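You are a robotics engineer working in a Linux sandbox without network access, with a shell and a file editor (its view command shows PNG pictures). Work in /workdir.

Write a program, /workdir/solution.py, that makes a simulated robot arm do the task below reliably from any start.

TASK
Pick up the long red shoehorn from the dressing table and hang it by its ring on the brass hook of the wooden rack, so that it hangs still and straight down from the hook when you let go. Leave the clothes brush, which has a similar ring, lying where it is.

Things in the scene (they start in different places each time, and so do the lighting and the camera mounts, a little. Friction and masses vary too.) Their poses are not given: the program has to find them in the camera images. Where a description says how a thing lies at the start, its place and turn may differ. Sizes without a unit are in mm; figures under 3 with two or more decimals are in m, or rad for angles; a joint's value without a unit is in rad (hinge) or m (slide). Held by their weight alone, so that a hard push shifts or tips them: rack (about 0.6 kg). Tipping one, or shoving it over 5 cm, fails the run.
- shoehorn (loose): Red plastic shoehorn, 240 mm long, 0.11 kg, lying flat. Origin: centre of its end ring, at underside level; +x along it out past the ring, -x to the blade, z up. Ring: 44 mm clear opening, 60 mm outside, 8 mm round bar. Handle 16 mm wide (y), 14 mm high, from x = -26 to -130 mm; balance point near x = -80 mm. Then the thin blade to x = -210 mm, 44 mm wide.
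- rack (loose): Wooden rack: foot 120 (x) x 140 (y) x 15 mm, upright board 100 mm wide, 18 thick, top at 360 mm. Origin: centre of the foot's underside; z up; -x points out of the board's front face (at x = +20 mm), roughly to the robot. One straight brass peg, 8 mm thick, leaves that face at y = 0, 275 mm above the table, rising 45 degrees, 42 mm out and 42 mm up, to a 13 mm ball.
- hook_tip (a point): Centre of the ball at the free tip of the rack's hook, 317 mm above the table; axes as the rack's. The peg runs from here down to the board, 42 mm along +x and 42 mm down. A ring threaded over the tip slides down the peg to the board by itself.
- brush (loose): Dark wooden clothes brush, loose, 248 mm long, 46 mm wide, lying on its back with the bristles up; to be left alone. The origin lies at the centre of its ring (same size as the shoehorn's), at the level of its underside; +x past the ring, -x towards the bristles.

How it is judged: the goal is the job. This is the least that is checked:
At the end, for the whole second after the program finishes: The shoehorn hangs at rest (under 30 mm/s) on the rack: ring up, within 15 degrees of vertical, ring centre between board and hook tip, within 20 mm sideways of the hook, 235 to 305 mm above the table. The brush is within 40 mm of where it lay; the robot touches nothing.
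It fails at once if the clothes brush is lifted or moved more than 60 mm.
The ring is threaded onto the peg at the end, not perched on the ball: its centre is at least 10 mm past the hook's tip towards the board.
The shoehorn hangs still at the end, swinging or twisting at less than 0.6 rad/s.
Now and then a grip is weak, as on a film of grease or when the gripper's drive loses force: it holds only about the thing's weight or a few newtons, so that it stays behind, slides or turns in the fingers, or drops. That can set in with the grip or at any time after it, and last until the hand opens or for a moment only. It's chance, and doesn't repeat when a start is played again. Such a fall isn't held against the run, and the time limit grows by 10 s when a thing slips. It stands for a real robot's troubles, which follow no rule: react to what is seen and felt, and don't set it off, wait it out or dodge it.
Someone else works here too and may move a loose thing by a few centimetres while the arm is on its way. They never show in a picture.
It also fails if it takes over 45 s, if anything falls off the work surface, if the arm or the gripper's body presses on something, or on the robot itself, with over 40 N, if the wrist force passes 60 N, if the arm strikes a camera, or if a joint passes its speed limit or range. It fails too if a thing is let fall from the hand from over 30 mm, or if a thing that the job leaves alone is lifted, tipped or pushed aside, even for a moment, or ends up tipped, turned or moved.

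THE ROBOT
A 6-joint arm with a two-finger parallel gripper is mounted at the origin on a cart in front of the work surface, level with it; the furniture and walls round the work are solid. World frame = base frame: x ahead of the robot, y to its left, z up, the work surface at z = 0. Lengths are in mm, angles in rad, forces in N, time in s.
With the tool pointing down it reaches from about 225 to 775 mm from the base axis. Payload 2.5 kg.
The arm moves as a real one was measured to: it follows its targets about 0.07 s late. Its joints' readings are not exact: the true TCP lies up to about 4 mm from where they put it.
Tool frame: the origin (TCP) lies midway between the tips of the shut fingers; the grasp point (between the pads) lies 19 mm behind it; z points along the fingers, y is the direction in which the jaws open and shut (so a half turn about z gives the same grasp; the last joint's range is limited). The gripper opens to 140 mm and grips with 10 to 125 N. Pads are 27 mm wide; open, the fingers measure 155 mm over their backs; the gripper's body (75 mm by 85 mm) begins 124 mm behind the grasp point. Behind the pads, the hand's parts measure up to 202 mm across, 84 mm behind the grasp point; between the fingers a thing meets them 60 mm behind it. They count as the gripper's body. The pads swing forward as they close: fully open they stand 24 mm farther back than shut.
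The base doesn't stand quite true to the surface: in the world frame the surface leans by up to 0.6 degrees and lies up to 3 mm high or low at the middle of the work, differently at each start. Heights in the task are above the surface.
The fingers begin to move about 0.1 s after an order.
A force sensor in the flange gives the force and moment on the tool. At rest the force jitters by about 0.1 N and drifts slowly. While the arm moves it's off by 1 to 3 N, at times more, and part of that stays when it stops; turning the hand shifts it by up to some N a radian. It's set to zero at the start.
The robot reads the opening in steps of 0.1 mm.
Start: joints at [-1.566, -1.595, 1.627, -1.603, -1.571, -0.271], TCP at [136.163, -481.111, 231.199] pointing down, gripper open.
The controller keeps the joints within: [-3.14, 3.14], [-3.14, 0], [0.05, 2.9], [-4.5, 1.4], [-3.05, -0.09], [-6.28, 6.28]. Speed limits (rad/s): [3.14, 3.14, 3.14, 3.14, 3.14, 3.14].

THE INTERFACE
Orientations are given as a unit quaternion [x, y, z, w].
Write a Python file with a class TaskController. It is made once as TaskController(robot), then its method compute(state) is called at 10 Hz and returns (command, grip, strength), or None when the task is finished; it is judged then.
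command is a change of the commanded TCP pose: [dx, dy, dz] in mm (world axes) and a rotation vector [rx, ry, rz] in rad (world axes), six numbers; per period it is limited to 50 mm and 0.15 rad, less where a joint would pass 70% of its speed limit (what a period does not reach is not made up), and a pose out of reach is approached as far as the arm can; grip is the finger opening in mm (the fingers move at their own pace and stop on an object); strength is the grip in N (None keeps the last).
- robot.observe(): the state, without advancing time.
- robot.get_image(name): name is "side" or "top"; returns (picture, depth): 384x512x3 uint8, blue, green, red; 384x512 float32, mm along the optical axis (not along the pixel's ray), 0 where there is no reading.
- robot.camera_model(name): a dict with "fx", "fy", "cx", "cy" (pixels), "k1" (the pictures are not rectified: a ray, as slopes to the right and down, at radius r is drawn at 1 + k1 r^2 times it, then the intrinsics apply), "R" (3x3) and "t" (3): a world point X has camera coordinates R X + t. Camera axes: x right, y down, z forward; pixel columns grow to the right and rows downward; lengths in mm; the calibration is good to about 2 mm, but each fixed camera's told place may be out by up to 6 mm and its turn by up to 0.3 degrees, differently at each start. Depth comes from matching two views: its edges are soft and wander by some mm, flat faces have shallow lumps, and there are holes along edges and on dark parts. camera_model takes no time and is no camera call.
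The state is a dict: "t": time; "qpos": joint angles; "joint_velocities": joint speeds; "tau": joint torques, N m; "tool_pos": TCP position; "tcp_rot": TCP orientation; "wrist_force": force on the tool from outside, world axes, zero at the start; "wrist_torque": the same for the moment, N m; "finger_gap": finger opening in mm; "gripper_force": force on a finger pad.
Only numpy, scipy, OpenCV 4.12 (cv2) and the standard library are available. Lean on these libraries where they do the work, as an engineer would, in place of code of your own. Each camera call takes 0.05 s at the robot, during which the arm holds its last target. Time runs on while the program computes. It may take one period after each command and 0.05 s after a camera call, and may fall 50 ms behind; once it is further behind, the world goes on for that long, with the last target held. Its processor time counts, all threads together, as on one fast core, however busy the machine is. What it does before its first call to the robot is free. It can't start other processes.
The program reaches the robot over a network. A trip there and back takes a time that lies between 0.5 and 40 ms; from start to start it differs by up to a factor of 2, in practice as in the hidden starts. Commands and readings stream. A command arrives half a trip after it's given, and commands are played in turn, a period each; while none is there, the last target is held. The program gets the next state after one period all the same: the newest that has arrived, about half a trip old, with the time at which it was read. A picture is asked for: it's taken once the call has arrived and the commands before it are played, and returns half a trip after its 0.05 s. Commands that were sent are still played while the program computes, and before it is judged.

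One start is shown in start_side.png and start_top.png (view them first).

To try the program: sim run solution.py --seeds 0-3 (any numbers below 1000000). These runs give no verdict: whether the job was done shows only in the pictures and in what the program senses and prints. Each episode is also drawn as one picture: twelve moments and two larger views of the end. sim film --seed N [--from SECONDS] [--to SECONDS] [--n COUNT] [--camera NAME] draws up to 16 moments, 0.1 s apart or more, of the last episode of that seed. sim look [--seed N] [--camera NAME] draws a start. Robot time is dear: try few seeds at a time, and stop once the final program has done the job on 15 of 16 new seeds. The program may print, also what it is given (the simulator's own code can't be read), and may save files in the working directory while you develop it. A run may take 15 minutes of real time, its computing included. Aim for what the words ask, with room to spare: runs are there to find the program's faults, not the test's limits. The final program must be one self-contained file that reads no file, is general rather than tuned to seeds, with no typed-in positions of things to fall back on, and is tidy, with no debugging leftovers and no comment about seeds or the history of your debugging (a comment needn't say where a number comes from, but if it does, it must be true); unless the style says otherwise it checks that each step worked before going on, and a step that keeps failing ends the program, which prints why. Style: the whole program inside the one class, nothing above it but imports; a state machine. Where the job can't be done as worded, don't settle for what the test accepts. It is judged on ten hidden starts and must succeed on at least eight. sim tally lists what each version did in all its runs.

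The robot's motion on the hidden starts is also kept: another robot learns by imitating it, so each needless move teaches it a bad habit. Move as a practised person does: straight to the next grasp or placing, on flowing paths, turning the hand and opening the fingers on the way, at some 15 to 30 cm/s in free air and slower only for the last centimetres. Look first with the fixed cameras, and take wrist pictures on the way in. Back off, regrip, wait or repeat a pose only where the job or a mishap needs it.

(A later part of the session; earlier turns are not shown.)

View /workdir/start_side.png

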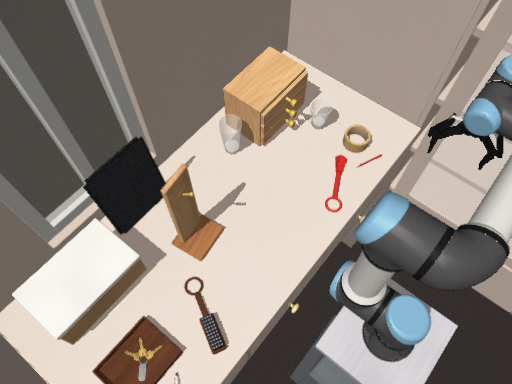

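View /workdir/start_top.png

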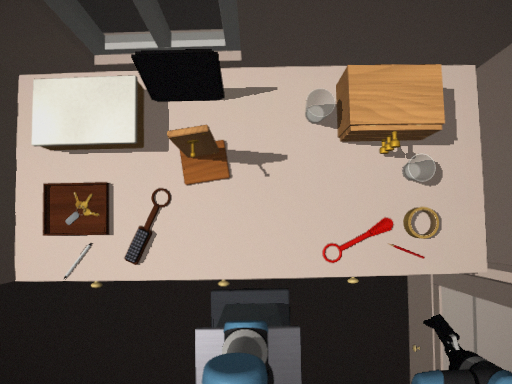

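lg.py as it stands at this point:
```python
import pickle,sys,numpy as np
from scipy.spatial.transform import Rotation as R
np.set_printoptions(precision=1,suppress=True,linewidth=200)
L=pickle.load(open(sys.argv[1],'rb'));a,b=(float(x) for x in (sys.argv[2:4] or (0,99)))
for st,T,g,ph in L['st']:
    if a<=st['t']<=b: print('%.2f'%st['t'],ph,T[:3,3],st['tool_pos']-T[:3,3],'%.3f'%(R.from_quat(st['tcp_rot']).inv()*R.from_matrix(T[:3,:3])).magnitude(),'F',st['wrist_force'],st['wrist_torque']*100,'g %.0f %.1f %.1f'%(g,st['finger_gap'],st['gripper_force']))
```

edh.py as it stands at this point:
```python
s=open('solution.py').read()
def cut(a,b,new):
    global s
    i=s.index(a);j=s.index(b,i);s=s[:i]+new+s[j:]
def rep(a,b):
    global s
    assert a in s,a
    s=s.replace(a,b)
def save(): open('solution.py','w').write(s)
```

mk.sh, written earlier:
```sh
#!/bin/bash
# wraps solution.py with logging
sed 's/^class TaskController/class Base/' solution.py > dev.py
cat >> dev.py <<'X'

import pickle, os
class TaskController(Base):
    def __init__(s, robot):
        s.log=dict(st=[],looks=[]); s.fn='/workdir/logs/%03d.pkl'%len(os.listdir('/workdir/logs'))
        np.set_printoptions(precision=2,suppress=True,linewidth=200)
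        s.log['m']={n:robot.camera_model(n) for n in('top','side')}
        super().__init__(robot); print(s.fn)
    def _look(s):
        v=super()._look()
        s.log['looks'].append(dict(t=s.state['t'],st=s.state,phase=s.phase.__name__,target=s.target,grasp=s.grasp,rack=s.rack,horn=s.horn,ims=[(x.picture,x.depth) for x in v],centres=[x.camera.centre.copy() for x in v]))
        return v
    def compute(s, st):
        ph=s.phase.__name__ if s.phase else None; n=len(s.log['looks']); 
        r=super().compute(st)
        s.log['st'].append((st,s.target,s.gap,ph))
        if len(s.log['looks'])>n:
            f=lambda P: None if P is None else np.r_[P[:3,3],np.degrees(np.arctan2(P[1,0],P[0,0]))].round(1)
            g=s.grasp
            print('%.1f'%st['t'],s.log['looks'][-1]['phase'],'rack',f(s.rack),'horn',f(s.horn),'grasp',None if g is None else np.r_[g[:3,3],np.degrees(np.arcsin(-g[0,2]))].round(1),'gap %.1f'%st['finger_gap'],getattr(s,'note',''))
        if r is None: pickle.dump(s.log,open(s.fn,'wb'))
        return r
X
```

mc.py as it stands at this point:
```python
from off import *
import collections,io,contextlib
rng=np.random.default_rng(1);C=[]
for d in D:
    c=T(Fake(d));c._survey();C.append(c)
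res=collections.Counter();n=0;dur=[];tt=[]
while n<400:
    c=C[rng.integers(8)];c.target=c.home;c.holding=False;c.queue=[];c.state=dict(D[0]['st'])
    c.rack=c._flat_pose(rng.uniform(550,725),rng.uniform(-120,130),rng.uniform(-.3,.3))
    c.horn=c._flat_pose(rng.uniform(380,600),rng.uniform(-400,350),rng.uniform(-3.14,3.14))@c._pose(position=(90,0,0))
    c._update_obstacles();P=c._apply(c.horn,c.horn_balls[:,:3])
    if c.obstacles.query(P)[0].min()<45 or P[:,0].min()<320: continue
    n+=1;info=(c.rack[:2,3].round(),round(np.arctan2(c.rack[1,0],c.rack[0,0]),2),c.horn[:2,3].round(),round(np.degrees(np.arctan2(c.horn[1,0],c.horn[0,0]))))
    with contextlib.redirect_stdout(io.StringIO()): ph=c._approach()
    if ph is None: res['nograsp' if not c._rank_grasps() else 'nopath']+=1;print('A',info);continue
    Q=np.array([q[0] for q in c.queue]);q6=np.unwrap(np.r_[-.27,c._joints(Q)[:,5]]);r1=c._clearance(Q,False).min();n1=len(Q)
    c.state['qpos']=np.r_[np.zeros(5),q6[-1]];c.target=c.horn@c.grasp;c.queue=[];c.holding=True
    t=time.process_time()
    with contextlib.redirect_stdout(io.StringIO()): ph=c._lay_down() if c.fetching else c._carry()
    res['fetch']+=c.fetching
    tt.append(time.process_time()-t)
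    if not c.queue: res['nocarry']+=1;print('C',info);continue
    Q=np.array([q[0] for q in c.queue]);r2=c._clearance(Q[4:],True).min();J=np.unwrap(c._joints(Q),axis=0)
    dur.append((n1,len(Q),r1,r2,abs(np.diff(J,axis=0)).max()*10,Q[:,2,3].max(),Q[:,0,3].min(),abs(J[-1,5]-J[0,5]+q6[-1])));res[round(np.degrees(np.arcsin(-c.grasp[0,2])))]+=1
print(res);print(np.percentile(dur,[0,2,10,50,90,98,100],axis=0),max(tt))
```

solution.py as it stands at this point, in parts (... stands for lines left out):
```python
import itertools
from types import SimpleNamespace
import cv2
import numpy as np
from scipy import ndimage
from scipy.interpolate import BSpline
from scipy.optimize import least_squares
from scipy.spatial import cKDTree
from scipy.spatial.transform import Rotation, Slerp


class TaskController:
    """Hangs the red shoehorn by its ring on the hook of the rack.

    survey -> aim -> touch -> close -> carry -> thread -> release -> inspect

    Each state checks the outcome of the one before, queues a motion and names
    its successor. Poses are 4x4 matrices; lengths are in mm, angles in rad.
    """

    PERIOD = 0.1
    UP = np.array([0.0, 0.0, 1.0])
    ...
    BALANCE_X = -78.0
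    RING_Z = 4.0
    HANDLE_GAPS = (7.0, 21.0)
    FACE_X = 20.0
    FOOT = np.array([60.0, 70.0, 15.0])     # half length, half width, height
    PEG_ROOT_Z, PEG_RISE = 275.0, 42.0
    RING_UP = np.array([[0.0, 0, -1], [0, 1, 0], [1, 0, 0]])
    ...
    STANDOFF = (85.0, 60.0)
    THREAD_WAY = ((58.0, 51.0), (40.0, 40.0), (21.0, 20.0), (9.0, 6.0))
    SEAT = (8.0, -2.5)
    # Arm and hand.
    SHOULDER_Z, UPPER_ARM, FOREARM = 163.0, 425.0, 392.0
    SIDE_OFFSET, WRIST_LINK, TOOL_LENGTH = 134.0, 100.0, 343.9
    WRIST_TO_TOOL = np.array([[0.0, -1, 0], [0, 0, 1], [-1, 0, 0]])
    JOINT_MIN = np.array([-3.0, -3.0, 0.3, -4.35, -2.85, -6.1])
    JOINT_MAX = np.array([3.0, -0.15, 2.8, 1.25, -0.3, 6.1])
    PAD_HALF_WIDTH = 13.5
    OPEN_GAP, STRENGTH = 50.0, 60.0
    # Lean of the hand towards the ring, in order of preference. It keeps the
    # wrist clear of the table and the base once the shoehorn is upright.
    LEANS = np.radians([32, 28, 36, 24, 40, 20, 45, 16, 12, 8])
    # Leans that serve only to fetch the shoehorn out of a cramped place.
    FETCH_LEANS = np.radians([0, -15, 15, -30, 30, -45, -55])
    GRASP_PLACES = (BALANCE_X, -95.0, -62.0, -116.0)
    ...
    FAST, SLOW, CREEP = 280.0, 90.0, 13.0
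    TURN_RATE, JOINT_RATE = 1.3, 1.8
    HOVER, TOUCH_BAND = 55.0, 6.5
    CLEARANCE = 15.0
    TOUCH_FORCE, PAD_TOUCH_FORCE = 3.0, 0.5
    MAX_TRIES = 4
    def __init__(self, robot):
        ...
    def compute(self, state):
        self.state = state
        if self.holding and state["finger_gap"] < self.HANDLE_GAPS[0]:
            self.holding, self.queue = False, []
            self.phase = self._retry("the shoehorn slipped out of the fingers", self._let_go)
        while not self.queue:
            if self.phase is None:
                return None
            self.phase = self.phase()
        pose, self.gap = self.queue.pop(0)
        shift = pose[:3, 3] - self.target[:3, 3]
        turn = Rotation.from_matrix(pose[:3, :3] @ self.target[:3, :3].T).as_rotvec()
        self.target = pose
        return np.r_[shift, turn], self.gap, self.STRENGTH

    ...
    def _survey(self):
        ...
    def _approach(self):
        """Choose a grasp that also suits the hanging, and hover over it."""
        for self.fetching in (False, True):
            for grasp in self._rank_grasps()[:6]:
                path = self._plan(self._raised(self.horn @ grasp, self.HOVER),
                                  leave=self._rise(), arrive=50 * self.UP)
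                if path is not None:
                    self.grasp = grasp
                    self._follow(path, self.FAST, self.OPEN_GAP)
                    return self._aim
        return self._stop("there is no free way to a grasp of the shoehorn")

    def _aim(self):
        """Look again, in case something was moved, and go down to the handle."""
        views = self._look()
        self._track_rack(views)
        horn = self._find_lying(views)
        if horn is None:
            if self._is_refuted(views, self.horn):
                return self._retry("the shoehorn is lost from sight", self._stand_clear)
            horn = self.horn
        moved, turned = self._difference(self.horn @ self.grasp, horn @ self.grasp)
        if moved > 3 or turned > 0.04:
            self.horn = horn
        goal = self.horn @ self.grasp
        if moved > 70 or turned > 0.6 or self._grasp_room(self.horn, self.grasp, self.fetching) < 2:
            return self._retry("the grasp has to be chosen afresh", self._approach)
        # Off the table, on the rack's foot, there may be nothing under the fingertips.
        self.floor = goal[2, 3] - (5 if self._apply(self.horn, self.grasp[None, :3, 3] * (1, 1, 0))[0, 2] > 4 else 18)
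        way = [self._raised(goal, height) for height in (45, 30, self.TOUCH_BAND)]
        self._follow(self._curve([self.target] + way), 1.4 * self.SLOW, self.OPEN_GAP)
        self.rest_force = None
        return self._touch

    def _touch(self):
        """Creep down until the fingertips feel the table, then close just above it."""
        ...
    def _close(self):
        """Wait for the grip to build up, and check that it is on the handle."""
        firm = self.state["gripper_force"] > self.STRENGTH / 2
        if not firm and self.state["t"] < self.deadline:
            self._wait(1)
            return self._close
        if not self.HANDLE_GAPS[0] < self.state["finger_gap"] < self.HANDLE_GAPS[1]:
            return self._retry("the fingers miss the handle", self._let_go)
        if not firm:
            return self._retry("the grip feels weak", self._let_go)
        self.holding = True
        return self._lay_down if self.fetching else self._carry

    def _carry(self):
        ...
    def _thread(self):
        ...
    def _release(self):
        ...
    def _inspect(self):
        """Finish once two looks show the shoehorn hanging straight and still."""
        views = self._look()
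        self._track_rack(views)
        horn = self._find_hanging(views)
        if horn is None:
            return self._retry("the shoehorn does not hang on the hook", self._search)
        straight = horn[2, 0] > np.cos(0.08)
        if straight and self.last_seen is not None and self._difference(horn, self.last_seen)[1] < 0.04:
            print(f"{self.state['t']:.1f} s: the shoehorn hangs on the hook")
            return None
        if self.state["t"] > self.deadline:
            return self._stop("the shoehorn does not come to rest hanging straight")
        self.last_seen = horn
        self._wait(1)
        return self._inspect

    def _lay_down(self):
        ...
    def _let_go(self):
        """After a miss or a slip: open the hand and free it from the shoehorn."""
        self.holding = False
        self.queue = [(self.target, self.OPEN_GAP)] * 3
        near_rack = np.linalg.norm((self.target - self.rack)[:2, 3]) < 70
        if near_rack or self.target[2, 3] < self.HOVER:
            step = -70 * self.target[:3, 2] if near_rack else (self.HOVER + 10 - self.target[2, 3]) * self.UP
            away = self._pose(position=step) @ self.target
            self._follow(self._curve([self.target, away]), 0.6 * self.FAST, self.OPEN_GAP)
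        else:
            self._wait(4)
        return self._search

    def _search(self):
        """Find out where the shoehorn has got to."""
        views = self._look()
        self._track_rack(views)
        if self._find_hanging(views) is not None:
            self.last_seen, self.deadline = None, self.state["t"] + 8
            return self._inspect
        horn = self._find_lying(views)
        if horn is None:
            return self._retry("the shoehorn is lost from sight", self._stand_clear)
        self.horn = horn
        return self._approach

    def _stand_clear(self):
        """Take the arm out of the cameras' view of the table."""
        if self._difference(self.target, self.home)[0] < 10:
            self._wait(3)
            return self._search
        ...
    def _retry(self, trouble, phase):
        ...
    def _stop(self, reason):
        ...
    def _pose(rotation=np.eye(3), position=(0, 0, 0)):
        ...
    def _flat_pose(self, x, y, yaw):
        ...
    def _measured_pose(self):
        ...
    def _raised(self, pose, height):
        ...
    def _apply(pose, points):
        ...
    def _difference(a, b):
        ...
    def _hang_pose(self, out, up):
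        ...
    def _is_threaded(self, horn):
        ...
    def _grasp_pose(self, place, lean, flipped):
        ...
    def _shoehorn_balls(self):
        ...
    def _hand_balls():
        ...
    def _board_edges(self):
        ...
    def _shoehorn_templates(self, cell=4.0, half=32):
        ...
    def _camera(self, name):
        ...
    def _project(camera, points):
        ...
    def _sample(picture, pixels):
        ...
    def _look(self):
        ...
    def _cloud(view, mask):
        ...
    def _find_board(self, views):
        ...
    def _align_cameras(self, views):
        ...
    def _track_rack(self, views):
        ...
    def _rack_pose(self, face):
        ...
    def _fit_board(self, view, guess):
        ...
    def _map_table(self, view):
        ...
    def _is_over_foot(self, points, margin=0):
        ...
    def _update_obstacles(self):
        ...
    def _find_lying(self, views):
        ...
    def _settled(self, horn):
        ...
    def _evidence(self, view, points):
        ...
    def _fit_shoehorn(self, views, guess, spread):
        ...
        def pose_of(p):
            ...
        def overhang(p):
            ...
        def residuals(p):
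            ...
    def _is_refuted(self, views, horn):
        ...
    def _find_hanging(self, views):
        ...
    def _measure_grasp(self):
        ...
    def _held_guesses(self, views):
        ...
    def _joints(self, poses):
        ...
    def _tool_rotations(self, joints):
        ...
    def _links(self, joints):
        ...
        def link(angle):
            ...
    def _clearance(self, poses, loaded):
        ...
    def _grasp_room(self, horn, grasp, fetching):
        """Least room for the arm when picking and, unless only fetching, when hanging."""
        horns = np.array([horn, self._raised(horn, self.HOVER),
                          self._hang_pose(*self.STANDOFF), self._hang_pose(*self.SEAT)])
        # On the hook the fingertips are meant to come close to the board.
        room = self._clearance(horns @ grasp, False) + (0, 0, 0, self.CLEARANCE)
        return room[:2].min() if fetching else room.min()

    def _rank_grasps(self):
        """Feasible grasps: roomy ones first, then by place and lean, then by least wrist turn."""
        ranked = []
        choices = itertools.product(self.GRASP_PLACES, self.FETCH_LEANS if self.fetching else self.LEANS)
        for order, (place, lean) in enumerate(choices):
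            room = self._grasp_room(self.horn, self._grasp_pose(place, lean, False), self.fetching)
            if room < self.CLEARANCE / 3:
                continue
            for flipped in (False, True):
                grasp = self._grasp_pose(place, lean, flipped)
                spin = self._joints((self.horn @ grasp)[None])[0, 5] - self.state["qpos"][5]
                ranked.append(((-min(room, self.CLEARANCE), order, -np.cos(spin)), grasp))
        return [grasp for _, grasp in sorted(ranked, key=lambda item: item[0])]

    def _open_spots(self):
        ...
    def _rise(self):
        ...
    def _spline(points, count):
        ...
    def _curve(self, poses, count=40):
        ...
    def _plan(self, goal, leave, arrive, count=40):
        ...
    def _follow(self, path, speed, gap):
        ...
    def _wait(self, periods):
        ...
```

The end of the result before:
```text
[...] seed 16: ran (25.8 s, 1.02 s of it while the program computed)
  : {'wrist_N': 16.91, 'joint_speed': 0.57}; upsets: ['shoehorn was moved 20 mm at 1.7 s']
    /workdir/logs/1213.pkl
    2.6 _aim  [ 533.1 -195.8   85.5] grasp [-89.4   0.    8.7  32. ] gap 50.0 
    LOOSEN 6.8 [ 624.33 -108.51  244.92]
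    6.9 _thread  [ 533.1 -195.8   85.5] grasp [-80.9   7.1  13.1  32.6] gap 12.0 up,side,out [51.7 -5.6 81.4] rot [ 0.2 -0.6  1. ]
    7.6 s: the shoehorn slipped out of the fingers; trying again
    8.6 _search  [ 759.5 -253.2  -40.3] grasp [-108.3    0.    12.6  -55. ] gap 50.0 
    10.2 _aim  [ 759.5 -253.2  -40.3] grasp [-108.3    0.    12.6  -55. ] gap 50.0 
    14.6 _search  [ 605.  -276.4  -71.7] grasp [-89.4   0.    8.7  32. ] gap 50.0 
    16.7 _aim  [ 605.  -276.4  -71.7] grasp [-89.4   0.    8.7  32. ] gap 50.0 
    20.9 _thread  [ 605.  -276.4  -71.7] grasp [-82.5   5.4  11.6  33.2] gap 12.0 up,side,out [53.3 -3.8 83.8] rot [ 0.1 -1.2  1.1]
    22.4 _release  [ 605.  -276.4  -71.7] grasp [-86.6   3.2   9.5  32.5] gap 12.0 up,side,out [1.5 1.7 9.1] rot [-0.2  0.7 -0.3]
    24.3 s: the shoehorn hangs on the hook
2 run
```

```bash
cd /workdir; grep _inspect r.txt | head -8 | cut -c1-8,90-; sim film --seed 15 --from 12 --to 22 --n 12
```

View /workdir/pics/part_0_15.png

```text
    20.2.1    3.9   33.9] gap 50.0 up,side,out [-8.4  0.9  7.2] rot [-0.3  5.7 -1. ]
    20.5.1    3.9   33.9] gap 50.0 up,side,out [-8.5  0.8  7.2] rot [-0.4  5.8 -1.1]
    20.7.1    3.9   33.9] gap 50.0 up,side,out [-8.2  0.9  7.3] rot [-0.1  5.9 -1. ]
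    20.9.1    3.9   33.9] gap 50.0 up,side,out [-8.6  0.9  7.2] rot [-0.5  5.7 -1. ]
    21.2.1    3.9   33.9] gap 50.0 up,side,out [-8.   1.   7.3] rot [-0.4  5.6 -1. ]
    21.4.1    3.9   33.9] gap 50.0 up,side,out [-8.4  0.9  7.2] rot [-0.2  5.8 -1. ]
    21.6.1    3.9   33.9] gap 50.0 up,side,out [-8.3  0.8  7.2] rot [-0.4  5.8 -1.1]
    21.9.1    3.9   33.9] gap 50.0 up,side,out [-8.9  1.   7.1] rot [-0.3  5.9 -1. ]
picture: /workdir/pics/part_1_15.png
```

```text
The path /workdir/pics/part_0_15.png does not exist. Please provide a valid path.
```

View /workdir/pics/part_1_15.png

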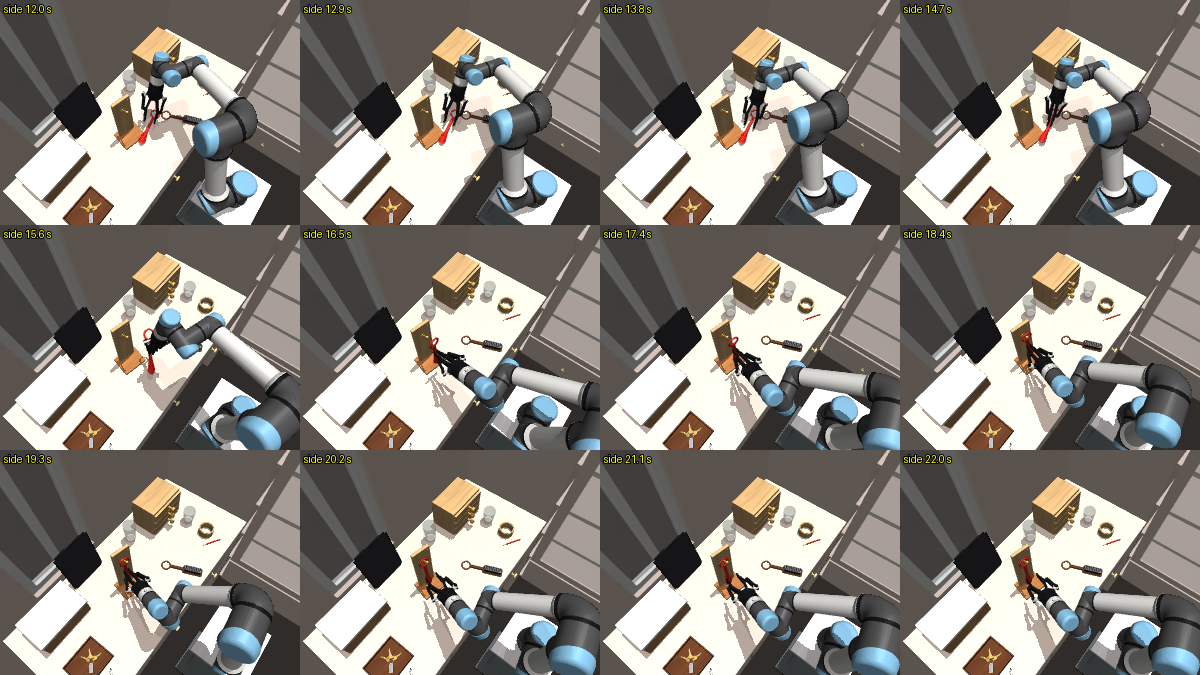

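```bash
cd /workdir; python3 lg.py logs/1213.pkl 7 8 | awk '{print $1,$2,$(NF-2),$(NF-1),$NF}'; python3 - <<'E'
from edh import *
rep("        straight = horn[2, 0] > np.cos(0.08)\n","""        # The board may hold the blade off a little, but nothing holds it sideways.
        outwards, sideways, _ = np.abs(self.rack[:3, :3].T @ horn[:3, 0])
        straight = outwards < 0.17 and sideways < 0.08
""")
rep('state["finger_gap"] < self.HANDLE_GAPS[0]:\n            self.holding','state["finger_gap"] < self.EMPTY_GAP:\n            self.holding')
rep("OPEN_GAP, STRENGTH = 50.0, 60.0","OPEN_GAP, EMPTY_GAP, STRENGTH = 50.0, 2.5, 60.0")
rep('''            return self._retry("the grip feels weak", self._let_go)''','''            self.queue = [(self.target, gap) for gap in (self.OPEN_GAP,) * 3 + (0.0,) * 3]
            self.deadline = self.state["t"] + 1.1
            return self._retry("the grip feels weak", self._close)''')
cut("        for self.fetching in","        return self._stop(\"there is no free way to a grasp",'''        for fetching in (False, True):
            for grasp in self._rank_grasps(fetching)[:6]:
                hover = self._raised(self.horn @ grasp, self.HOVER)
                arch = min(1.0, self._difference(self.target, hover)[0] / 250)
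                path = self._plan(hover, leave=arch * self._rise(), arrive=arch * 50 * self.UP)
                if path is not None:
                    self.grasp, self.fetching = grasp, fetching
                    self._follow(path, self.FAST, self.OPEN_GAP)
                    return self._aim
''')
rep("def _rank_grasps(self):","def _rank_grasps(self, fetching):")
rep("self.FETCH_LEANS if self.fetching else","self.FETCH_LEANS if fetching else")
rep("self._grasp_pose(place, lean, False), self.fetching)","self._grasp_pose(place, lean, False), fetching)")
cut("        near_rack = np","    def _search",'''        hand = self.target
        if hand[2, 3] < self.HOVER:
            away = self._raised(hand, self.HOVER + 10 - hand[2, 3])
        elif np.linalg.norm((hand - self.rack)[:2, 3]) < 70:
            away = hand @ self._pose(position=(0, 0, -70))
        else:
            self._wait(4)
            return self._search
        self._follow(self._curve([hand, away]), 0.6 * self.FAST, self.OPEN_GAP)
        return self._search

''')
rep('''        self.horn = horn
        return self._approach
''','''        self.horn = horn
        grasps = self._rank_grasps(False)
        if grasps:
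            moved, turned = self._difference(self.target, self._raised(horn @ grasps[0], self.HOVER))
            if moved < 40 and turned < 0.3:
                self.grasp, self.fetching = grasps[0], False
                return self._descend
        return self._approach
''')
cut("        goal = self.horn @ self.grasp\n        if moved > 70","        way = [self._raised(goal, height)",'''        if moved > 70 or turned > 0.6 or self._grasp_room(self.horn, self.grasp, self.fetching) < 2:
            return self._retry("the grasp has to be chosen afresh", self._approach)
        return self._descend

    def _descend(self):
        """Bring the open fingers down on either side of the handle."""
        goal = self.horn @ self.grasp
        # If the handle is propped on the rack's foot, there may be nothing to touch.
        propped = self.horn[2, 3] + self.horn[2, 0] * self.grasp[0, 3] > 4
        self.floor = goal[2, 3] - (5 if propped else 18)
''')
rep('"""Look again, in case something was moved, and go down to the handle."""','"""Look again, in case something was moved meanwhile."""')
rep("survey -> aim -> touch -> close -> carry -> thread -> release -> inspect\n","""survey -> approach -> aim -> descend -> touch -> close -> carry -> thread
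    -> release -> inspect

    After a mishap: (lay down ->) let go -> search (-> stand clear) -> approach.
""")
rep("        self.dbg = (guess, fits, scores)\n","") if "self.dbg" in s else None
save()
E
sed -i 's/c._rank_grasps()/c._rank_grasps(True)/' mc.py mc2.py
sed -i "s/        if r is None: pickle.dump/        if r is None: s.log['looks']=s.log['looks'][:12]; pickle.dump/" mk.sh; cat solution.py; python3 - <<'E'
import pickle,glob
for f in sorted(glob.glob('/workdir/logs/*.pkl')):
    try:L=pickle.load(open(f,'rb'))
    except: continue
    S=L['st'];i=next(i for i,s in enumerate(S) if s[3]=='_close')-1
    print(f[-8:],round(S[i][0]['tool_pos'][2],1),sum(s[3]=='_touch' for s in S[:i]),end=' | ')
E
```

```text
7.17 _release 0 19.0 0.0
7.28 _release 0 19.0 0.0
7.38 _release 0 19.0 0.0
7.47 _release 0 19.0 0.0
7.58 _release 50 0.9 0.0
7.67 _search 50 0.0 0.0
7.78 _search 50 20.3 0.0
7.88 _search 50 45.2 0.0
7.97 _search 50 50.0 0.0
import itertools
from types import SimpleNamespace

import cv2
import numpy as np
from scipy import ndimage
from scipy.interpolate import BSpline
from scipy.optimize import least_squares
from scipy.spatial import cKDTree
from scipy.spatial.transform import Rotation, Slerp


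class TaskController:
    """Hangs the red shoehorn by its ring on the hook of the rack.

    survey -> approach -> aim -> descend -> touch -> close -> carry -> thread
    -> release -> inspect

    After a mishap: (lay down ->) let go -> search (-> stand clear) -> approach.

    Each state checks the outcome of the one before, queues a motion and names
    its successor. Poses are 4x4 matrices; lengths are in mm, angles in rad.
    """

    PERIOD = 0.1
    UP = np.array([0.0, 0.0, 1.0])

    # Shoehorn and rack, in their own frames.
    BALANCE_X = -78.0
    RING_Z = 4.0
    HANDLE_GAPS = (7.0, 21.0)
    FACE_X = 20.0
    FOOT = np.array([60.0, 70.0, 15.0])     # half length, half width, height
    PEG_ROOT_Z, PEG_RISE = 275.0, 42.0
    RING_UP = np.array([[0.0, 0, -1], [0, 1, 0], [1, 0, 0]])
    # Way of the ring's centre: (out from the board, above the peg's root).
    STANDOFF = (85.0, 60.0)
    THREAD_WAY = ((58.0, 51.0), (40.0, 40.0), (21.0, 20.0), (9.0, 6.0))
    SEAT = (8.0, -2.5)

    # Arm and hand.
    SHOULDER_Z, UPPER_ARM, FOREARM = 163.0, 425.0, 392.0
    SIDE_OFFSET, WRIST_LINK, TOOL_LENGTH = 134.0, 100.0, 343.9
    WRIST_TO_TOOL = np.array([[0.0, -1, 0], [0, 0, 1], [-1, 0, 0]])
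    JOINT_MIN = np.array([-3.0, -3.0, 0.3, -4.35, -2.85, -6.1])
    JOINT_MAX = np.array([3.0, -0.15, 2.8, 1.25, -0.3, 6.1])
    PAD_HALF_WIDTH = 13.5
    OPEN_GAP, EMPTY_GAP, STRENGTH = 50.0, 2.5, 60.0
    # Lean of the hand towards the ring, in order of preference. It keeps the
    # wrist clear of the table and the base once the shoehorn is upright.
    LEANS = np.radians([32, 28, 36, 24, 40, 20, 45, 16, 12, 8])
    # Leans that serve only to fetch the shoehorn out of a cramped place.
    FETCH_LEANS = np.radians([0, -15, 15, -30, 30, -45, -55])
    GRASP_PLACES = (BALANCE_X, -95.0, -62.0, -116.0)

    # Motion.
    FAST, SLOW, CREEP = 280.0, 90.0, 13.0
    TURN_RATE, JOINT_RATE = 1.3, 1.8
    HOVER, TOUCH_BAND = 55.0, 6.5
    CLEARANCE = 15.0
    TOUCH_FORCE, PAD_TOUCH_FORCE = 3.0, 0.5
    MAX_TRIES = 4

    def __init__(self, robot):
        self.robot = robot
        self.horn_balls = self._shoehorn_balls()
        self.hand_balls = self._hand_balls()
        self.board_edges = self._board_edges()
        self.templates = self._shoehorn_templates()
        self.cameras = {name: self._camera(name) for name in ("top", "side")}
        self.state = robot.observe()
        self.home = self.target = self._measured_pose()
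        self.gap = self.state["finger_gap"]
        self.phase = self._survey
        self.queue = []
        self.tries = {}
        self.holding = False
        self.fetching = False   # the grasp only serves to move the shoehorn
        self.rack = self.horn = self.table = self.clutter = self.obstacles = None
        self.grasp = None       # the hand's pose in the shoehorn's frame
        self.board_scores = None
        self.rest_force = self.floor = self.deadline = self.last_seen = None

    def compute(self, state):
        self.state = state
        if self.holding and state["finger_gap"] < self.EMPTY_GAP:
            self.holding, self.queue = False, []
            self.phase = self._retry("the shoehorn slipped out of the fingers", self._let_go)
        while not self.queue:
            if self.phase is None:
                return None
            self.phase = self.phase()
        pose, self.gap = self.queue.pop(0)
        shift = pose[:3, 3] - self.target[:3, 3]
        turn = Rotation.from_matrix(pose[:3, :3] @ self.target[:3, :3].T).as_rotvec()
        self.target = pose
        return np.r_[shift, turn], self.gap, self.STRENGTH

    # ------------------------------------------------------------- states

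    def _survey(self):
        """Find rack, shoehorn and clutter while the arm is clear of the table."""
        views = self._look()
        self.horn = self._find_lying(views) if self._align_cameras(views) else None
        if self.horn is None:
            self._wait(2)
            return self._retry("the rack or the shoehorn is not in sight", self._survey)
        self.table, self.clutter = self._map_table(views[0])
        self._update_obstacles()
        return self._approach

    def _approach(self):
        """Choose a grasp that also suits the hanging, and hover over it."""
        for fetching in (False, True):
            for grasp in self._rank_grasps(fetching)[:6]:
                hover = self._raised(self.horn @ grasp, self.HOVER)
                arch = min(1.0, self._difference(self.target, hover)[0] / 250)
                path = self._plan(hover, leave=arch * self._rise(), arrive=arch * 50 * self.UP)
                if path is not None:
                    self.grasp, self.fetching = grasp, fetching
                    self._follow(path, self.FAST, self.OPEN_GAP)
                    return self._aim
        return self._stop("there is no free way to a grasp of the shoehorn")

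    def _aim(self):
        """Look again, in case something was moved meanwhile."""
        views = self._look()
        self._track_rack(views)
        horn = self._find_lying(views)
        if horn is None:
            if self._is_refuted(views, self.horn):
                return self._retry("the shoehorn is lost from sight", self._stand_clear)
            horn = self.horn
        moved, turned = self._difference(self.horn @ self.grasp, horn @ self.grasp)
        if moved > 3 or turned > 0.04:
            self.horn = horn
        if moved > 70 or turned > 0.6 or self._grasp_room(self.horn, self.grasp, self.fetching) < 2:
            return self._retry("the grasp has to be chosen afresh", self._approach)
        return self._descend

    def _descend(self):
        """Bring the open fingers down on either side of the handle."""
        goal = self.horn @ self.grasp
        # If the handle is propped on the rack's foot, there may be nothing to touch.
        propped = self.horn[2, 3] + self.horn[2, 0] * self.grasp[0, 3] > 4
        self.floor = goal[2, 3] - (5 if propped else 18)
        way = [self._raised(goal, height) for height in (45, 30, self.TOUCH_BAND)]
        self._follow(self._curve([self.target] + way), 1.4 * self.SLOW, self.OPEN_GAP)
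        self.rest_force = None
        return self._touch

    def _touch(self):
        """Creep down until the fingertips feel the table, then close just above it."""
        if self.rest_force is None:
            self.rest_force = self.state["wrist_force"]
        push = (self.state["wrist_force"] - self.rest_force)[2]
        felt = push > self.TOUCH_FORCE or self.state["gripper_force"] > self.PAD_TOUCH_FORCE
        if felt or self.target[2, 3] < self.floor:
            pose = self.target.copy()
            pose[2, 3] = self.state["tool_pos"][2] + 3.0 * felt
            self.queue = [(pose, 0.0)] * 3
            self.deadline = self.state["t"] + 0.8
            return self._close
        self.queue = [(self._raised(self.target, -self.CREEP * self.PERIOD), self.gap)]
        return self._touch

    def _close(self):
        """Wait for the grip to build up, and check that it is on the handle."""
        firm = self.state["gripper_force"] > self.STRENGTH / 2
        if not firm and self.state["t"] < self.deadline:
            self._wait(1)
            return self._close
        if not self.HANDLE_GAPS[0] < self.state["finger_gap"] < self.HANDLE_GAPS[1]:
            return self._retry("the fingers miss the handle", self._let_go)
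        if not firm:
            self.queue = [(self.target, gap) for gap in (self.OPEN_GAP,) * 3 + (0.0,) * 3]
            self.deadline = self.state["t"] + 1.1
            return self._retry("the grip feels weak", self._close)
        self.holding = True
        return self._lay_down if self.fetching else self._carry

    def _carry(self):
        """Lift, turning the ring up on the way, to just in front of the hook."""
        path = self._plan(self._hang_pose(*self.STANDOFF) @ self.grasp,
                          leave=self._rise(), arrive=-40 * self.rack[:3, 0])
        if path is None:
            return self._retry("there is no free way to the hook", self._lay_down)
        self._follow(path, self.FAST, 0.0)
        self._wait(1)
        return self._thread

    def _thread(self):
        """Measure the ring against the hook, and bring it down along the peg."""
        if not self._measure_grasp():
            self._wait(2)
            return self._retry("the shoehorn is not seen in the hand", self._thread)
        standoff, *way = (self._hang_pose(*place) @ self.grasp
                          for place in (self.STANDOFF, *self.THREAD_WAY, self.SEAT))
        if self._clearance(np.array([standoff, *way]), False).min() < -self.CLEARANCE:
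            return self._retry("the shoehorn has turned too far in the fingers", self._lay_down)
        moved, turned = self._difference(self.target, standoff)
        if moved > 25 or turned > 0.12:
            self._follow(self._curve([self.target, standoff]), 1.4 * self.SLOW, 0.0)
            self._wait(1)
            return self._retry("the ring does not line up with the hook", self._thread)
        self._follow(self._curve([self.target, *way]), self.SLOW, 0.0)
        self._wait(1)
        return self._release

    def _release(self):
        """Check that the ring is round the peg, let go and draw back."""
        if not self._measure_grasp():
            self._wait(2)
            return self._retry("the ring is not seen on the peg", self._release)
        horn = self.target @ np.linalg.inv(self.grasp)
        if not self._is_threaded(horn):
            back = self._pose(position=(self.SEAT[0] - self.STANDOFF[0]) * self.rack[:3, 0])
            self._follow(self._curve([self.target, back @ self.target]), self.SLOW, 0.0)
            self._wait(1)
            return self._retry("the ring missed the peg", self._thread)
        seat, hand = self._hang_pose(*self.SEAT), self.target
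        moved, turned = self._difference(horn, seat)
        if moved > 4 or turned > 0.07:
            hand = seat @ self.grasp
            self._follow(self._curve([self.target, hand]), self.SLOW / 2, 0.0)
        self.holding = False
        # Barely parted fingers steady the shoehorn while it settles.
        self.queue += [(hand, gap) for gap in (19, 20, 23, 32)]
        away = hand @ self._pose(position=(0, 0, -80))
        self._follow(self._curve([hand, away]), 0.6 * self.FAST, self.OPEN_GAP)
        self.last_seen, self.deadline = None, self.state["t"] + 8
        return self._inspect

    def _inspect(self):
        """Finish once two looks show the shoehorn hanging straight and still."""
        views = self._look()
        self._track_rack(views)
        horn = self._find_hanging(views)
        if horn is None:
            return self._retry("the shoehorn does not hang on the hook", self._search)
        # The board may hold the blade off a little, but nothing holds it sideways.
        outwards, sideways, _ = np.abs(self.rack[:3, :3].T @ horn[:3, 0])
        straight = outwards < 0.17 and sideways < 0.08
        if straight and self.last_seen is not None and self._difference(horn, self.last_seen)[1] < 0.04:
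            print(f"{self.state['t']:.1f} s: the shoehorn hangs on the hook")
            return None
        if self.state["t"] > self.deadline:
            return self._stop("the shoehorn does not come to rest hanging straight")
        self.last_seen = horn
        self._wait(1)
        return self._inspect

    def _lay_down(self):
        """Put the shoehorn down in the open, to grasp it afresh."""
        for spot in self._open_spots():
            goal = spot @ self.grasp
            goal = self._raised(goal, max(9, 15 - goal[2, 3]))
            path = self._plan(goal, leave=self._rise() / 2, arrive=60 * self.UP)
            if path is not None:
                self._follow(path, self.FAST, 0.0)
                return self._let_go
        return self._stop("the shoehorn can be neither hung nor laid down")

    def _let_go(self):
        """After a miss or a slip: open the hand and free it from the shoehorn."""
        self.holding = False
        self.queue = [(self.target, self.OPEN_GAP)] * 3
        hand = self.target
        if hand[2, 3] < self.HOVER:
            away = self._raised(hand, self.HOVER + 10 - hand[2, 3])
        elif np.linalg.norm((hand - self.rack)[:2, 3]) < 70:
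            away = hand @ self._pose(position=(0, 0, -70))
        else:
            self._wait(4)
            return self._search
        self._follow(self._curve([hand, away]), 0.6 * self.FAST, self.OPEN_GAP)
        return self._search

    def _search(self):
        """Find out where the shoehorn has got to."""
        views = self._look()
        self._track_rack(views)
        if self._find_hanging(views) is not None:
            self.last_seen, self.deadline = None, self.state["t"] + 8
            return self._inspect
        horn = self._find_lying(views)
        if horn is None:
            return self._retry("the shoehorn is lost from sight", self._stand_clear)
        self.horn = horn
        grasps = self._rank_grasps(False)
        if grasps:
            moved, turned = self._difference(self.target, self._raised(horn @ grasps[0], self.HOVER))
            if moved < 40 and turned < 0.3:
                self.grasp, self.fetching = grasps[0], False
                return self._descend
        return self._approach

    def _stand_clear(self):
        """Take the arm out of the cameras' view of the table."""
        if self._difference(self.target, self.home)[0] < 10:
            self._wait(3)
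            return self._search
        path = self._plan(self.home, leave=self._rise(), arrive=0 * self.UP)
        if path is None:
            return self._stop("there is no free way out of the cameras' view")
        self._follow(path, self.FAST, self.OPEN_GAP)
        return self._search

    def _retry(self, trouble, phase):
        self.tries[trouble] = self.tries.get(trouble, 0) + 1
        if self.tries[trouble] >= self.MAX_TRIES:
            return self._stop(trouble)
        print(f"{self.state['t']:.1f} s: {trouble}; trying again")
        return phase

    def _stop(self, reason):
        print(f"{self.state['t']:.1f} s: giving up: {reason}")
        self.queue = []
        self.holding = False

    # -------------------------------------------------------------- poses

    @staticmethod
    def _pose(rotation=np.eye(3), position=(0, 0, 0)):
        pose = np.eye(4)
        pose[:3, :3], pose[:3, 3] = rotation, position
< truncated lines 336-615 >
...     """+1 where points are seen red, 0 where hidden, -1 where seen to be empty."""
        pixels, depths = self._project(view.camera, points)
        red = self._sample(view.red.astype(np.float32), pixels)
        nearest = self._sample(cv2.erode(view.depth, np.ones((3, 3))), pixels)
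        return red - (1 - red) * (nearest > depths - 35)

    def _fit_shoehorn(self, views, guess, spread):
        """Refine a pose so that the shoehorn covers the red pixels near it.

        spread is the expected error along and about each of its own axes.
        Returns None if no pose agrees with the pictures.
        """
        centres, radii = self.horn_balls[:, :3], self.horn_balls[:, 3]
        seen = []
        for view in views:
            pixels = np.argwhere(view.red)[:, ::-1]
            if len(pixels):
                drawn = self._project(view.camera, self._apply(guess, centres))[0]
                near = pixels[cKDTree(drawn).query(pixels)[0] < 10]
                seen.append((view.camera, near[::len(near) // 400 + 1]))
        if sum(len(pixels) for _, pixels in seen) < 60:
            return None

        def pose_of(p):
            p = p * spread
            return guess @ self._pose(Rotation.from_rotvec(p[3:]).as_matrix(), p[:3])

        def overhang(p):
            points = self._apply(pose_of(p), centres)
            result = []
            for camera, pixels in seen:
                drawn, depths = self._project(camera, points)
                distance, index = cKDTree(drawn).query(pixels, k=3)
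                result.append((distance * depths[index] / camera.focal[0] - radii[index]).min(axis=1))
            return np.concatenate(result)

        def residuals(p):
            return np.r_[np.maximum(overhang(p) + 2.0, 0), p]

        p = least_squares(residuals, np.zeros(6), loss="soft_l1", f_scale=2.0,
                          ftol=2e-3, max_nfev=15).x
        pose = pose_of(p)
        explained = np.mean(overhang(p) < 2.5) > 0.85
        return pose if explained and not self._is_refuted(views, pose) else None

    def _is_refuted(self, views, horn):
        """Whether a camera sees empty space where the shoehorn is supposed to be."""
        points = self._apply(horn, self.horn_balls[:, :3])
        return any(np.mean(self._evidence(view, points) < -0.9) > 0.2 for view in views)

    def _find_hanging(self, views):
        horn = self._fit_shoehorn(views, self._hang_pose(5, -8), (15, 15, 15, 0.03, 0.1, 0.1))
        return horn if horn is not None and self._is_threaded(horn) else None

    def _measure_grasp(self):
        """Update the rack and the shoehorn's place in the hand from one look."""
        views = self._look()
        self._track_rack(views)
        for guess in self._held_guesses(views):
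            horn = self._fit_shoehorn(views, guess, (15, 15, 15, 0.02, 0.1, 0.02))
            if horn is not None:
                self.grasp = np.linalg.inv(horn) @ self.target
                return True
        return False

    def _held_guesses(self, views):
        """The expected pose in the hand, then the likeliest slid and turned ones."""
        expected = self.target @ np.linalg.inv(self.grasp)
        yield expected
        pivot = self._pose(position=(self.grasp[0, 3] + 8, 0, 7))
        poses = np.array([
            expected @ pivot @ self._pose(Rotation.from_euler("y", turn).as_matrix())
            @ self._pose(position=(slide, 0, 0)) @ np.linalg.inv(pivot)
            for turn in np.radians(np.arange(-120, 121, 8)) for slide in range(-50, 51, 10)])
        points = self._apply(poses, self.horn_balls[::2, :3])
        misfit = 0
        for view in views:
            distance = cv2.distanceTransform(np.uint8(~view.red), cv2.DIST_L2, 3)
            misfit += np.minimum(self._sample(distance, self._project(view.camera, points)[0]), 8).mean(axis=1)
        yield from poses[np.argsort(misfit)[:4]]

    # ------------------------------------------------------------- motion

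    def _joints(self, poses):
        """Elbow-up joint angles for a stack of tool poses; NaN if out of reach."""
        x, y, z = (poses[:, :3, 3] - self.TOOL_LENGTH * poses[:, :3, 2]).T
        with np.errstate(invalid="ignore"):
            reach = np.sqrt(x ** 2 + y ** 2 - self.SIDE_OFFSET ** 2)
            base = np.arctan2(y, x) - np.arctan2(self.SIDE_OFFSET, np.nan_to_num(reach))
            wrist = (Rotation.from_euler("z", -base[:, None])
                     * Rotation.from_matrix(poses[:, :3, :3] @ self.WRIST_TO_TOOL.T))
            pitch, bend, spin = wrist.as_euler("YZY").T
            pitch = (pitch + 1.5 * np.pi) % (2 * np.pi) - 1.5 * np.pi
            out = reach + self.WRIST_LINK * np.sin(pitch)
            up = z - self.SHOULDER_Z + self.WRIST_LINK * np.cos(pitch)
            a, b = self.UPPER_ARM, self.FOREARM
            elbow = np.arccos((out ** 2 + up ** 2 - a * a - b * b) / (2 * a * b))
        shoulder = -np.arctan2(up, out) - np.arctan2(b * np.sin(elbow), a + b * np.cos(elbow))
        return np.c_[base, shoulder, elbow, pitch - shoulder - elbow, -bend, spin]

    def _tool_rotations(self, joints):
        base = Rotation.from_euler("z", joints[:, :1])
        wrist = Rotation.from_euler("YZY", np.c_[joints[:, 1:4].sum(1), -joints[:, 4], joints[:, 5]])
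        return (base * wrist).as_matrix() @ self.WRIST_TO_TOOL

    def _links(self, joints):
        """Points along the arm from the elbow to the wrist, for each row of joints."""
        c, s = np.cos(joints[:, :1]), np.sin(joints[:, :1])
        out, side = np.c_[c, s, 0 * c], np.c_[-s, c, 0 * c]

        def link(angle):
            return np.cos(angle)[:, None] * out - np.sin(angle)[:, None] * self.UP

        elbow = self.SHOULDER_Z * self.UP + self.UPPER_ARM * link(joints[:, 1])
        end = elbow + self.FOREARM * link(joints[:, 1] + joints[:, 2])
        points = list(np.linspace(elbow, end, 6)) + [end + k * self.SIDE_OFFSET * side for k in (0.5, 1)]
        return np.stack(points, axis=1)

    def _clearance(self, poses, loaded):
        """Least room round arm, hand and load at each pose; -inf if unreachable."""
        joints = self._joints(poses)
        valid = ((joints > self.JOINT_MIN) & (joints < self.JOINT_MAX)).all(axis=1)
        room = np.full(len(poses), -np.inf)
        poses, joints = poses[valid], joints[valid]
        if len(poses):
            arm = self._links(joints)
            points = np.hstack([arm, self._apply(poses, self.hand_balls[:, :3])])
            radii = np.r_[np.full(arm.shape[1], 60.0), self.hand_balls[:, 3]]
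            bulky = radii > 40
            body, body_radii = points[:, bulky], radii[bulky]
            from_table = (body[..., 2] - body_radii).min(axis=1)
            low = body[..., 2] - body_radii < self.SHOULDER_Z + 70
            from_base = np.where(low, np.linalg.norm(body[..., :2], axis=-1) - body_radii - 85, np.inf)
            upper = np.linspace(self.SHOULDER_Z * self.UP + 0 * arm[:, 0], arm[:, 0], 12, axis=1)
            upper += (arm[:, -1] - arm[:, -3])[:, None]
            from_arm = np.linalg.norm(body[:, 5:, None] - upper[:, None], axis=-1).min(axis=2) - body_radii[5:] - 56
            room[valid] = np.min([from_table, from_base.min(axis=1), from_arm.min(axis=1)], axis=0)
            if loaded:
                load = self.horn_balls[::6]
                load_points = self._apply(poses @ np.linalg.inv(self.grasp), load[:, :3])
                points, radii = np.hstack([points, load_points]), np.r_[radii, load[:, 3] + 4]
                room[valid] = np.minimum(room[valid], load_points[..., 2].min(axis=1))
            distance = self.obstacles.query(points, distance_upper_bound=100)[0]
            room[valid] = np.minimum(room[valid], (distance - radii).min(axis=1))
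        return room

    def _grasp_room(self, horn, grasp, fetching):
        """Least room for the arm when picking and, unless only fetching, when hanging."""
        horns = np.array([horn, self._raised(horn, self.HOVER),
                          self._hang_pose(*self.STANDOFF), self._hang_pose(*self.SEAT)])
        # On the hook the fingertips are meant to come close to the board.
        room = self._clearance(horns @ grasp, False) + (0, 0, 0, self.CLEARANCE)
        return room[:2].min() if fetching else room.min()

    def _rank_grasps(self, fetching):
        """Feasible grasps: roomy ones first, then by place and lean, then by least wrist turn."""
        ranked = []
        choices = itertools.product(self.GRASP_PLACES, self.FETCH_LEANS if fetching else self.LEANS)
        for order, (place, lean) in enumerate(choices):
            room = self._grasp_room(self.horn, self._grasp_pose(place, lean, False), fetching)
            if room < self.CLEARANCE / 3:
                continue
            for flipped in (False, True):
                grasp = self._grasp_pose(place, lean, flipped)
                spin = self._joints((self.horn @ grasp)[None])[0, 5] - self.state["qpos"][5]
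                ranked.append(((-min(room, self.CLEARANCE), order, -np.cos(spin)), grasp))
        return [grasp for _, grasp in sorted(ranked, key=lambda item: item[0])]

    def _open_spots(self):
        """Places on the table from which the shoehorn can be hung, nearest first."""
        x, y, _ = self._apply(self.horn, np.array([[self.BALANCE_X, 0, 0]]))[0]
        yaw = np.arctan2(self.horn[1, 0], self.horn[0, 0])
        shifts = range(-240, 241, 60)
        moves = itertools.product(shifts, shifts, np.radians(np.arange(-120, 121, 30)))
        grasp = self._grasp_pose(self.BALANCE_X, self.LEANS[0], False)
        for dx, dy, turn in sorted(moves, key=lambda move: np.linalg.norm(np.multiply(move, (1, 1, 120)))):
            spot = self._flat_pose(x + dx, y + dy, yaw + turn) @ self._pose(position=(-self.BALANCE_X, 0, 0))
            points = self._apply(spot, self.horn_balls[::6, :3])
            if ((points[:, :2] > self.table[0] + 20).all() and (points[:, :2] < self.table[1] - 20).all()
                    and self.obstacles.query(points, distance_upper_bound=40)[0].min() > 40
                    and self._grasp_room(spot, grasp, False) > self.CLEARANCE
                    and self._clearance((spot @ self.grasp)[None], False)[0] > self.CLEARANCE):
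                yield spot

    def _rise(self):
        """The way to leave the present pose: straight up if near the table."""
        return np.clip(130 - self.target[2, 3], 0, 110) * self.UP

    @staticmethod
    def _spline(points, count):
        degree = min(3, len(points) - 1)
        knots = np.r_[[0] * degree, np.linspace(0, 1, len(points) - degree + 1), [1] * degree]
        return BSpline(knots, points, degree)(np.linspace(0, 1, count))

    def _curve(self, poses, count=40):
        """A smooth path from the first pose to the last, guided by those between."""
        path = np.tile(np.eye(4), (count, 1, 1))
        path[:, :3, 3] = self._spline(np.array(poses)[:, :3, 3], count)
        ends = Rotation.from_matrix([poses[0][:3, :3], poses[-1][:3, :3]])
        path[:, :3, :3] = Slerp([0, 1], ends)(np.clip(np.linspace(0, 1.6, count), 0, 1)).as_matrix()
        return path

    def _plan(self, goal, leave, arrive, count=40):
        """The shortest of a family of smooth paths to goal that has room, or None."""
        ends = self._joints(np.array([self.target, goal]))
        if np.isnan(ends).any():
            return None
        ends[:, 5] = np.unwrap(np.r_[self.state["qpos"][5], ends[:, 5]])[1:]
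        if abs(ends[1, 5]) > self.JOINT_MAX[5]:
            ends[1, 5] -= 2 * np.pi * np.sign(ends[1, 5])
        start, end = self.target[:3, 3], goal[:3, 3]
        middle = (start + leave + end + arrive) / 2
        outward = middle * (1, 1, 0) / np.linalg.norm(middle[:2])
        lines = []
        for out, up in itertools.product((0, 70, -70, 150, -150, 240), (0, 60, 130, 220, 330)):
            via = middle + out * outward + up * self.UP
            points = [start] + [start + leave] * bool(leave.any()) + [via, end + arrive, end]
            lines.append(self._spline(np.array(points), count))
        lines.sort(key=lambda line: np.linalg.norm(np.diff(line, axis=0), axis=1).sum())
        # The hand turns all along the way or, to leave a cramped place first, only later.
        turns = []
        for delay in (0.06 * leave.any(), 0.4):
            share = np.clip((np.linspace(0, 1, count) - delay) / (0.98 - delay), 0, 1)
            share = ndimage.gaussian_filter1d(share, 1.5, mode="nearest")
            share = (share - share[0]) / (share[-1] - share[0])
            turns.append(self._tool_rotations(ends[0] + np.outer(share, ends[1] - ends[0])))
        least, fallback = np.inf, None
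        path = np.tile(np.eye(4), (count, 1, 1))
        for rotations, line in itertools.product(turns, lines):
            path[:, :3, :3], path[:, :3, 3] = rotations, line
            room = self._clearance(path, self.holding)
            if not np.isfinite(room).all():
                continue
            # Near the ends the path can have little more room than the ends have.
            at_ends = room[[0, -1]] - 3
            distances = np.linalg.norm(line[:, None] - line[[0, -1]], axis=-1)
            wanted = np.minimum((at_ends + 0.15 * distances).min(axis=1), 2 * self.CLEARANCE)
            shortfall = (wanted - room).max()
            if shortfall <= 0:
                return path
            if shortfall < least and (room > np.minimum(wanted, 5)).all():
                least, fallback = shortfall, path.copy()
        return fallback

    def _follow(self, path, speed, gap):
        """Queue a path, within the speed limits and eased at both ends."""
        rotations = Rotation.from_matrix(path[:, :3, :3])
        joints = np.unwrap(self._joints(path), axis=0)
        durations = np.max([
            np.linalg.norm(np.diff(path[:, :3, 3], axis=0), axis=1) / speed,
            (rotations[1:] * rotations[:-1].inv()).magnitude() / self.TURN_RATE,
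            np.nan_to_num(np.abs(np.diff(joints, axis=0))).max(axis=1) / self.JOINT_RATE], axis=0)
        clock = np.r_[0, np.cumsum(durations + 1e-6)]
        steps = np.convolve(np.ones(int(np.ceil(clock[-1] / self.PERIOD))),
                            (1, 2, 3, 3, 2, 1) if speed >= self.FAST else (1, 2, 1))
        ticks = np.minimum(np.cumsum(steps) / steps.sum() * clock[-1], clock[-1])
        positions = np.transpose([np.interp(ticks, clock, axis) for axis in path[:, :3, 3].T])
        for rotation, position in zip(Slerp(clock, rotations)(ticks).as_matrix(), positions):
            self.queue.append((self._pose(rotation, position), gap))

    def _wait(self, periods):
        self.queue += [self.queue[-1] if self.queue else (self.target, self.gap)] * periods
/000.pkl 4.7 16 | 0200.pkl 2.6 17 | 0977.pkl -0.4 19 | 1213.pkl 7.1 13 | 2542.pkl -0.5 18 | 3019.pkl 0.6 17 | 3294.pkl -0.4 20 | 4089.pkl 6.1 13 | 4528.pkl 2.5 16 | 4910.pkl 7.0 12 | 5719.pkl 6.2 14 | 7494.pkl 4.8 14 | 7780.pkl 2.2 18 | 8237.pkl 4.6 16 | 9163.pkl 6.3 14 |
```

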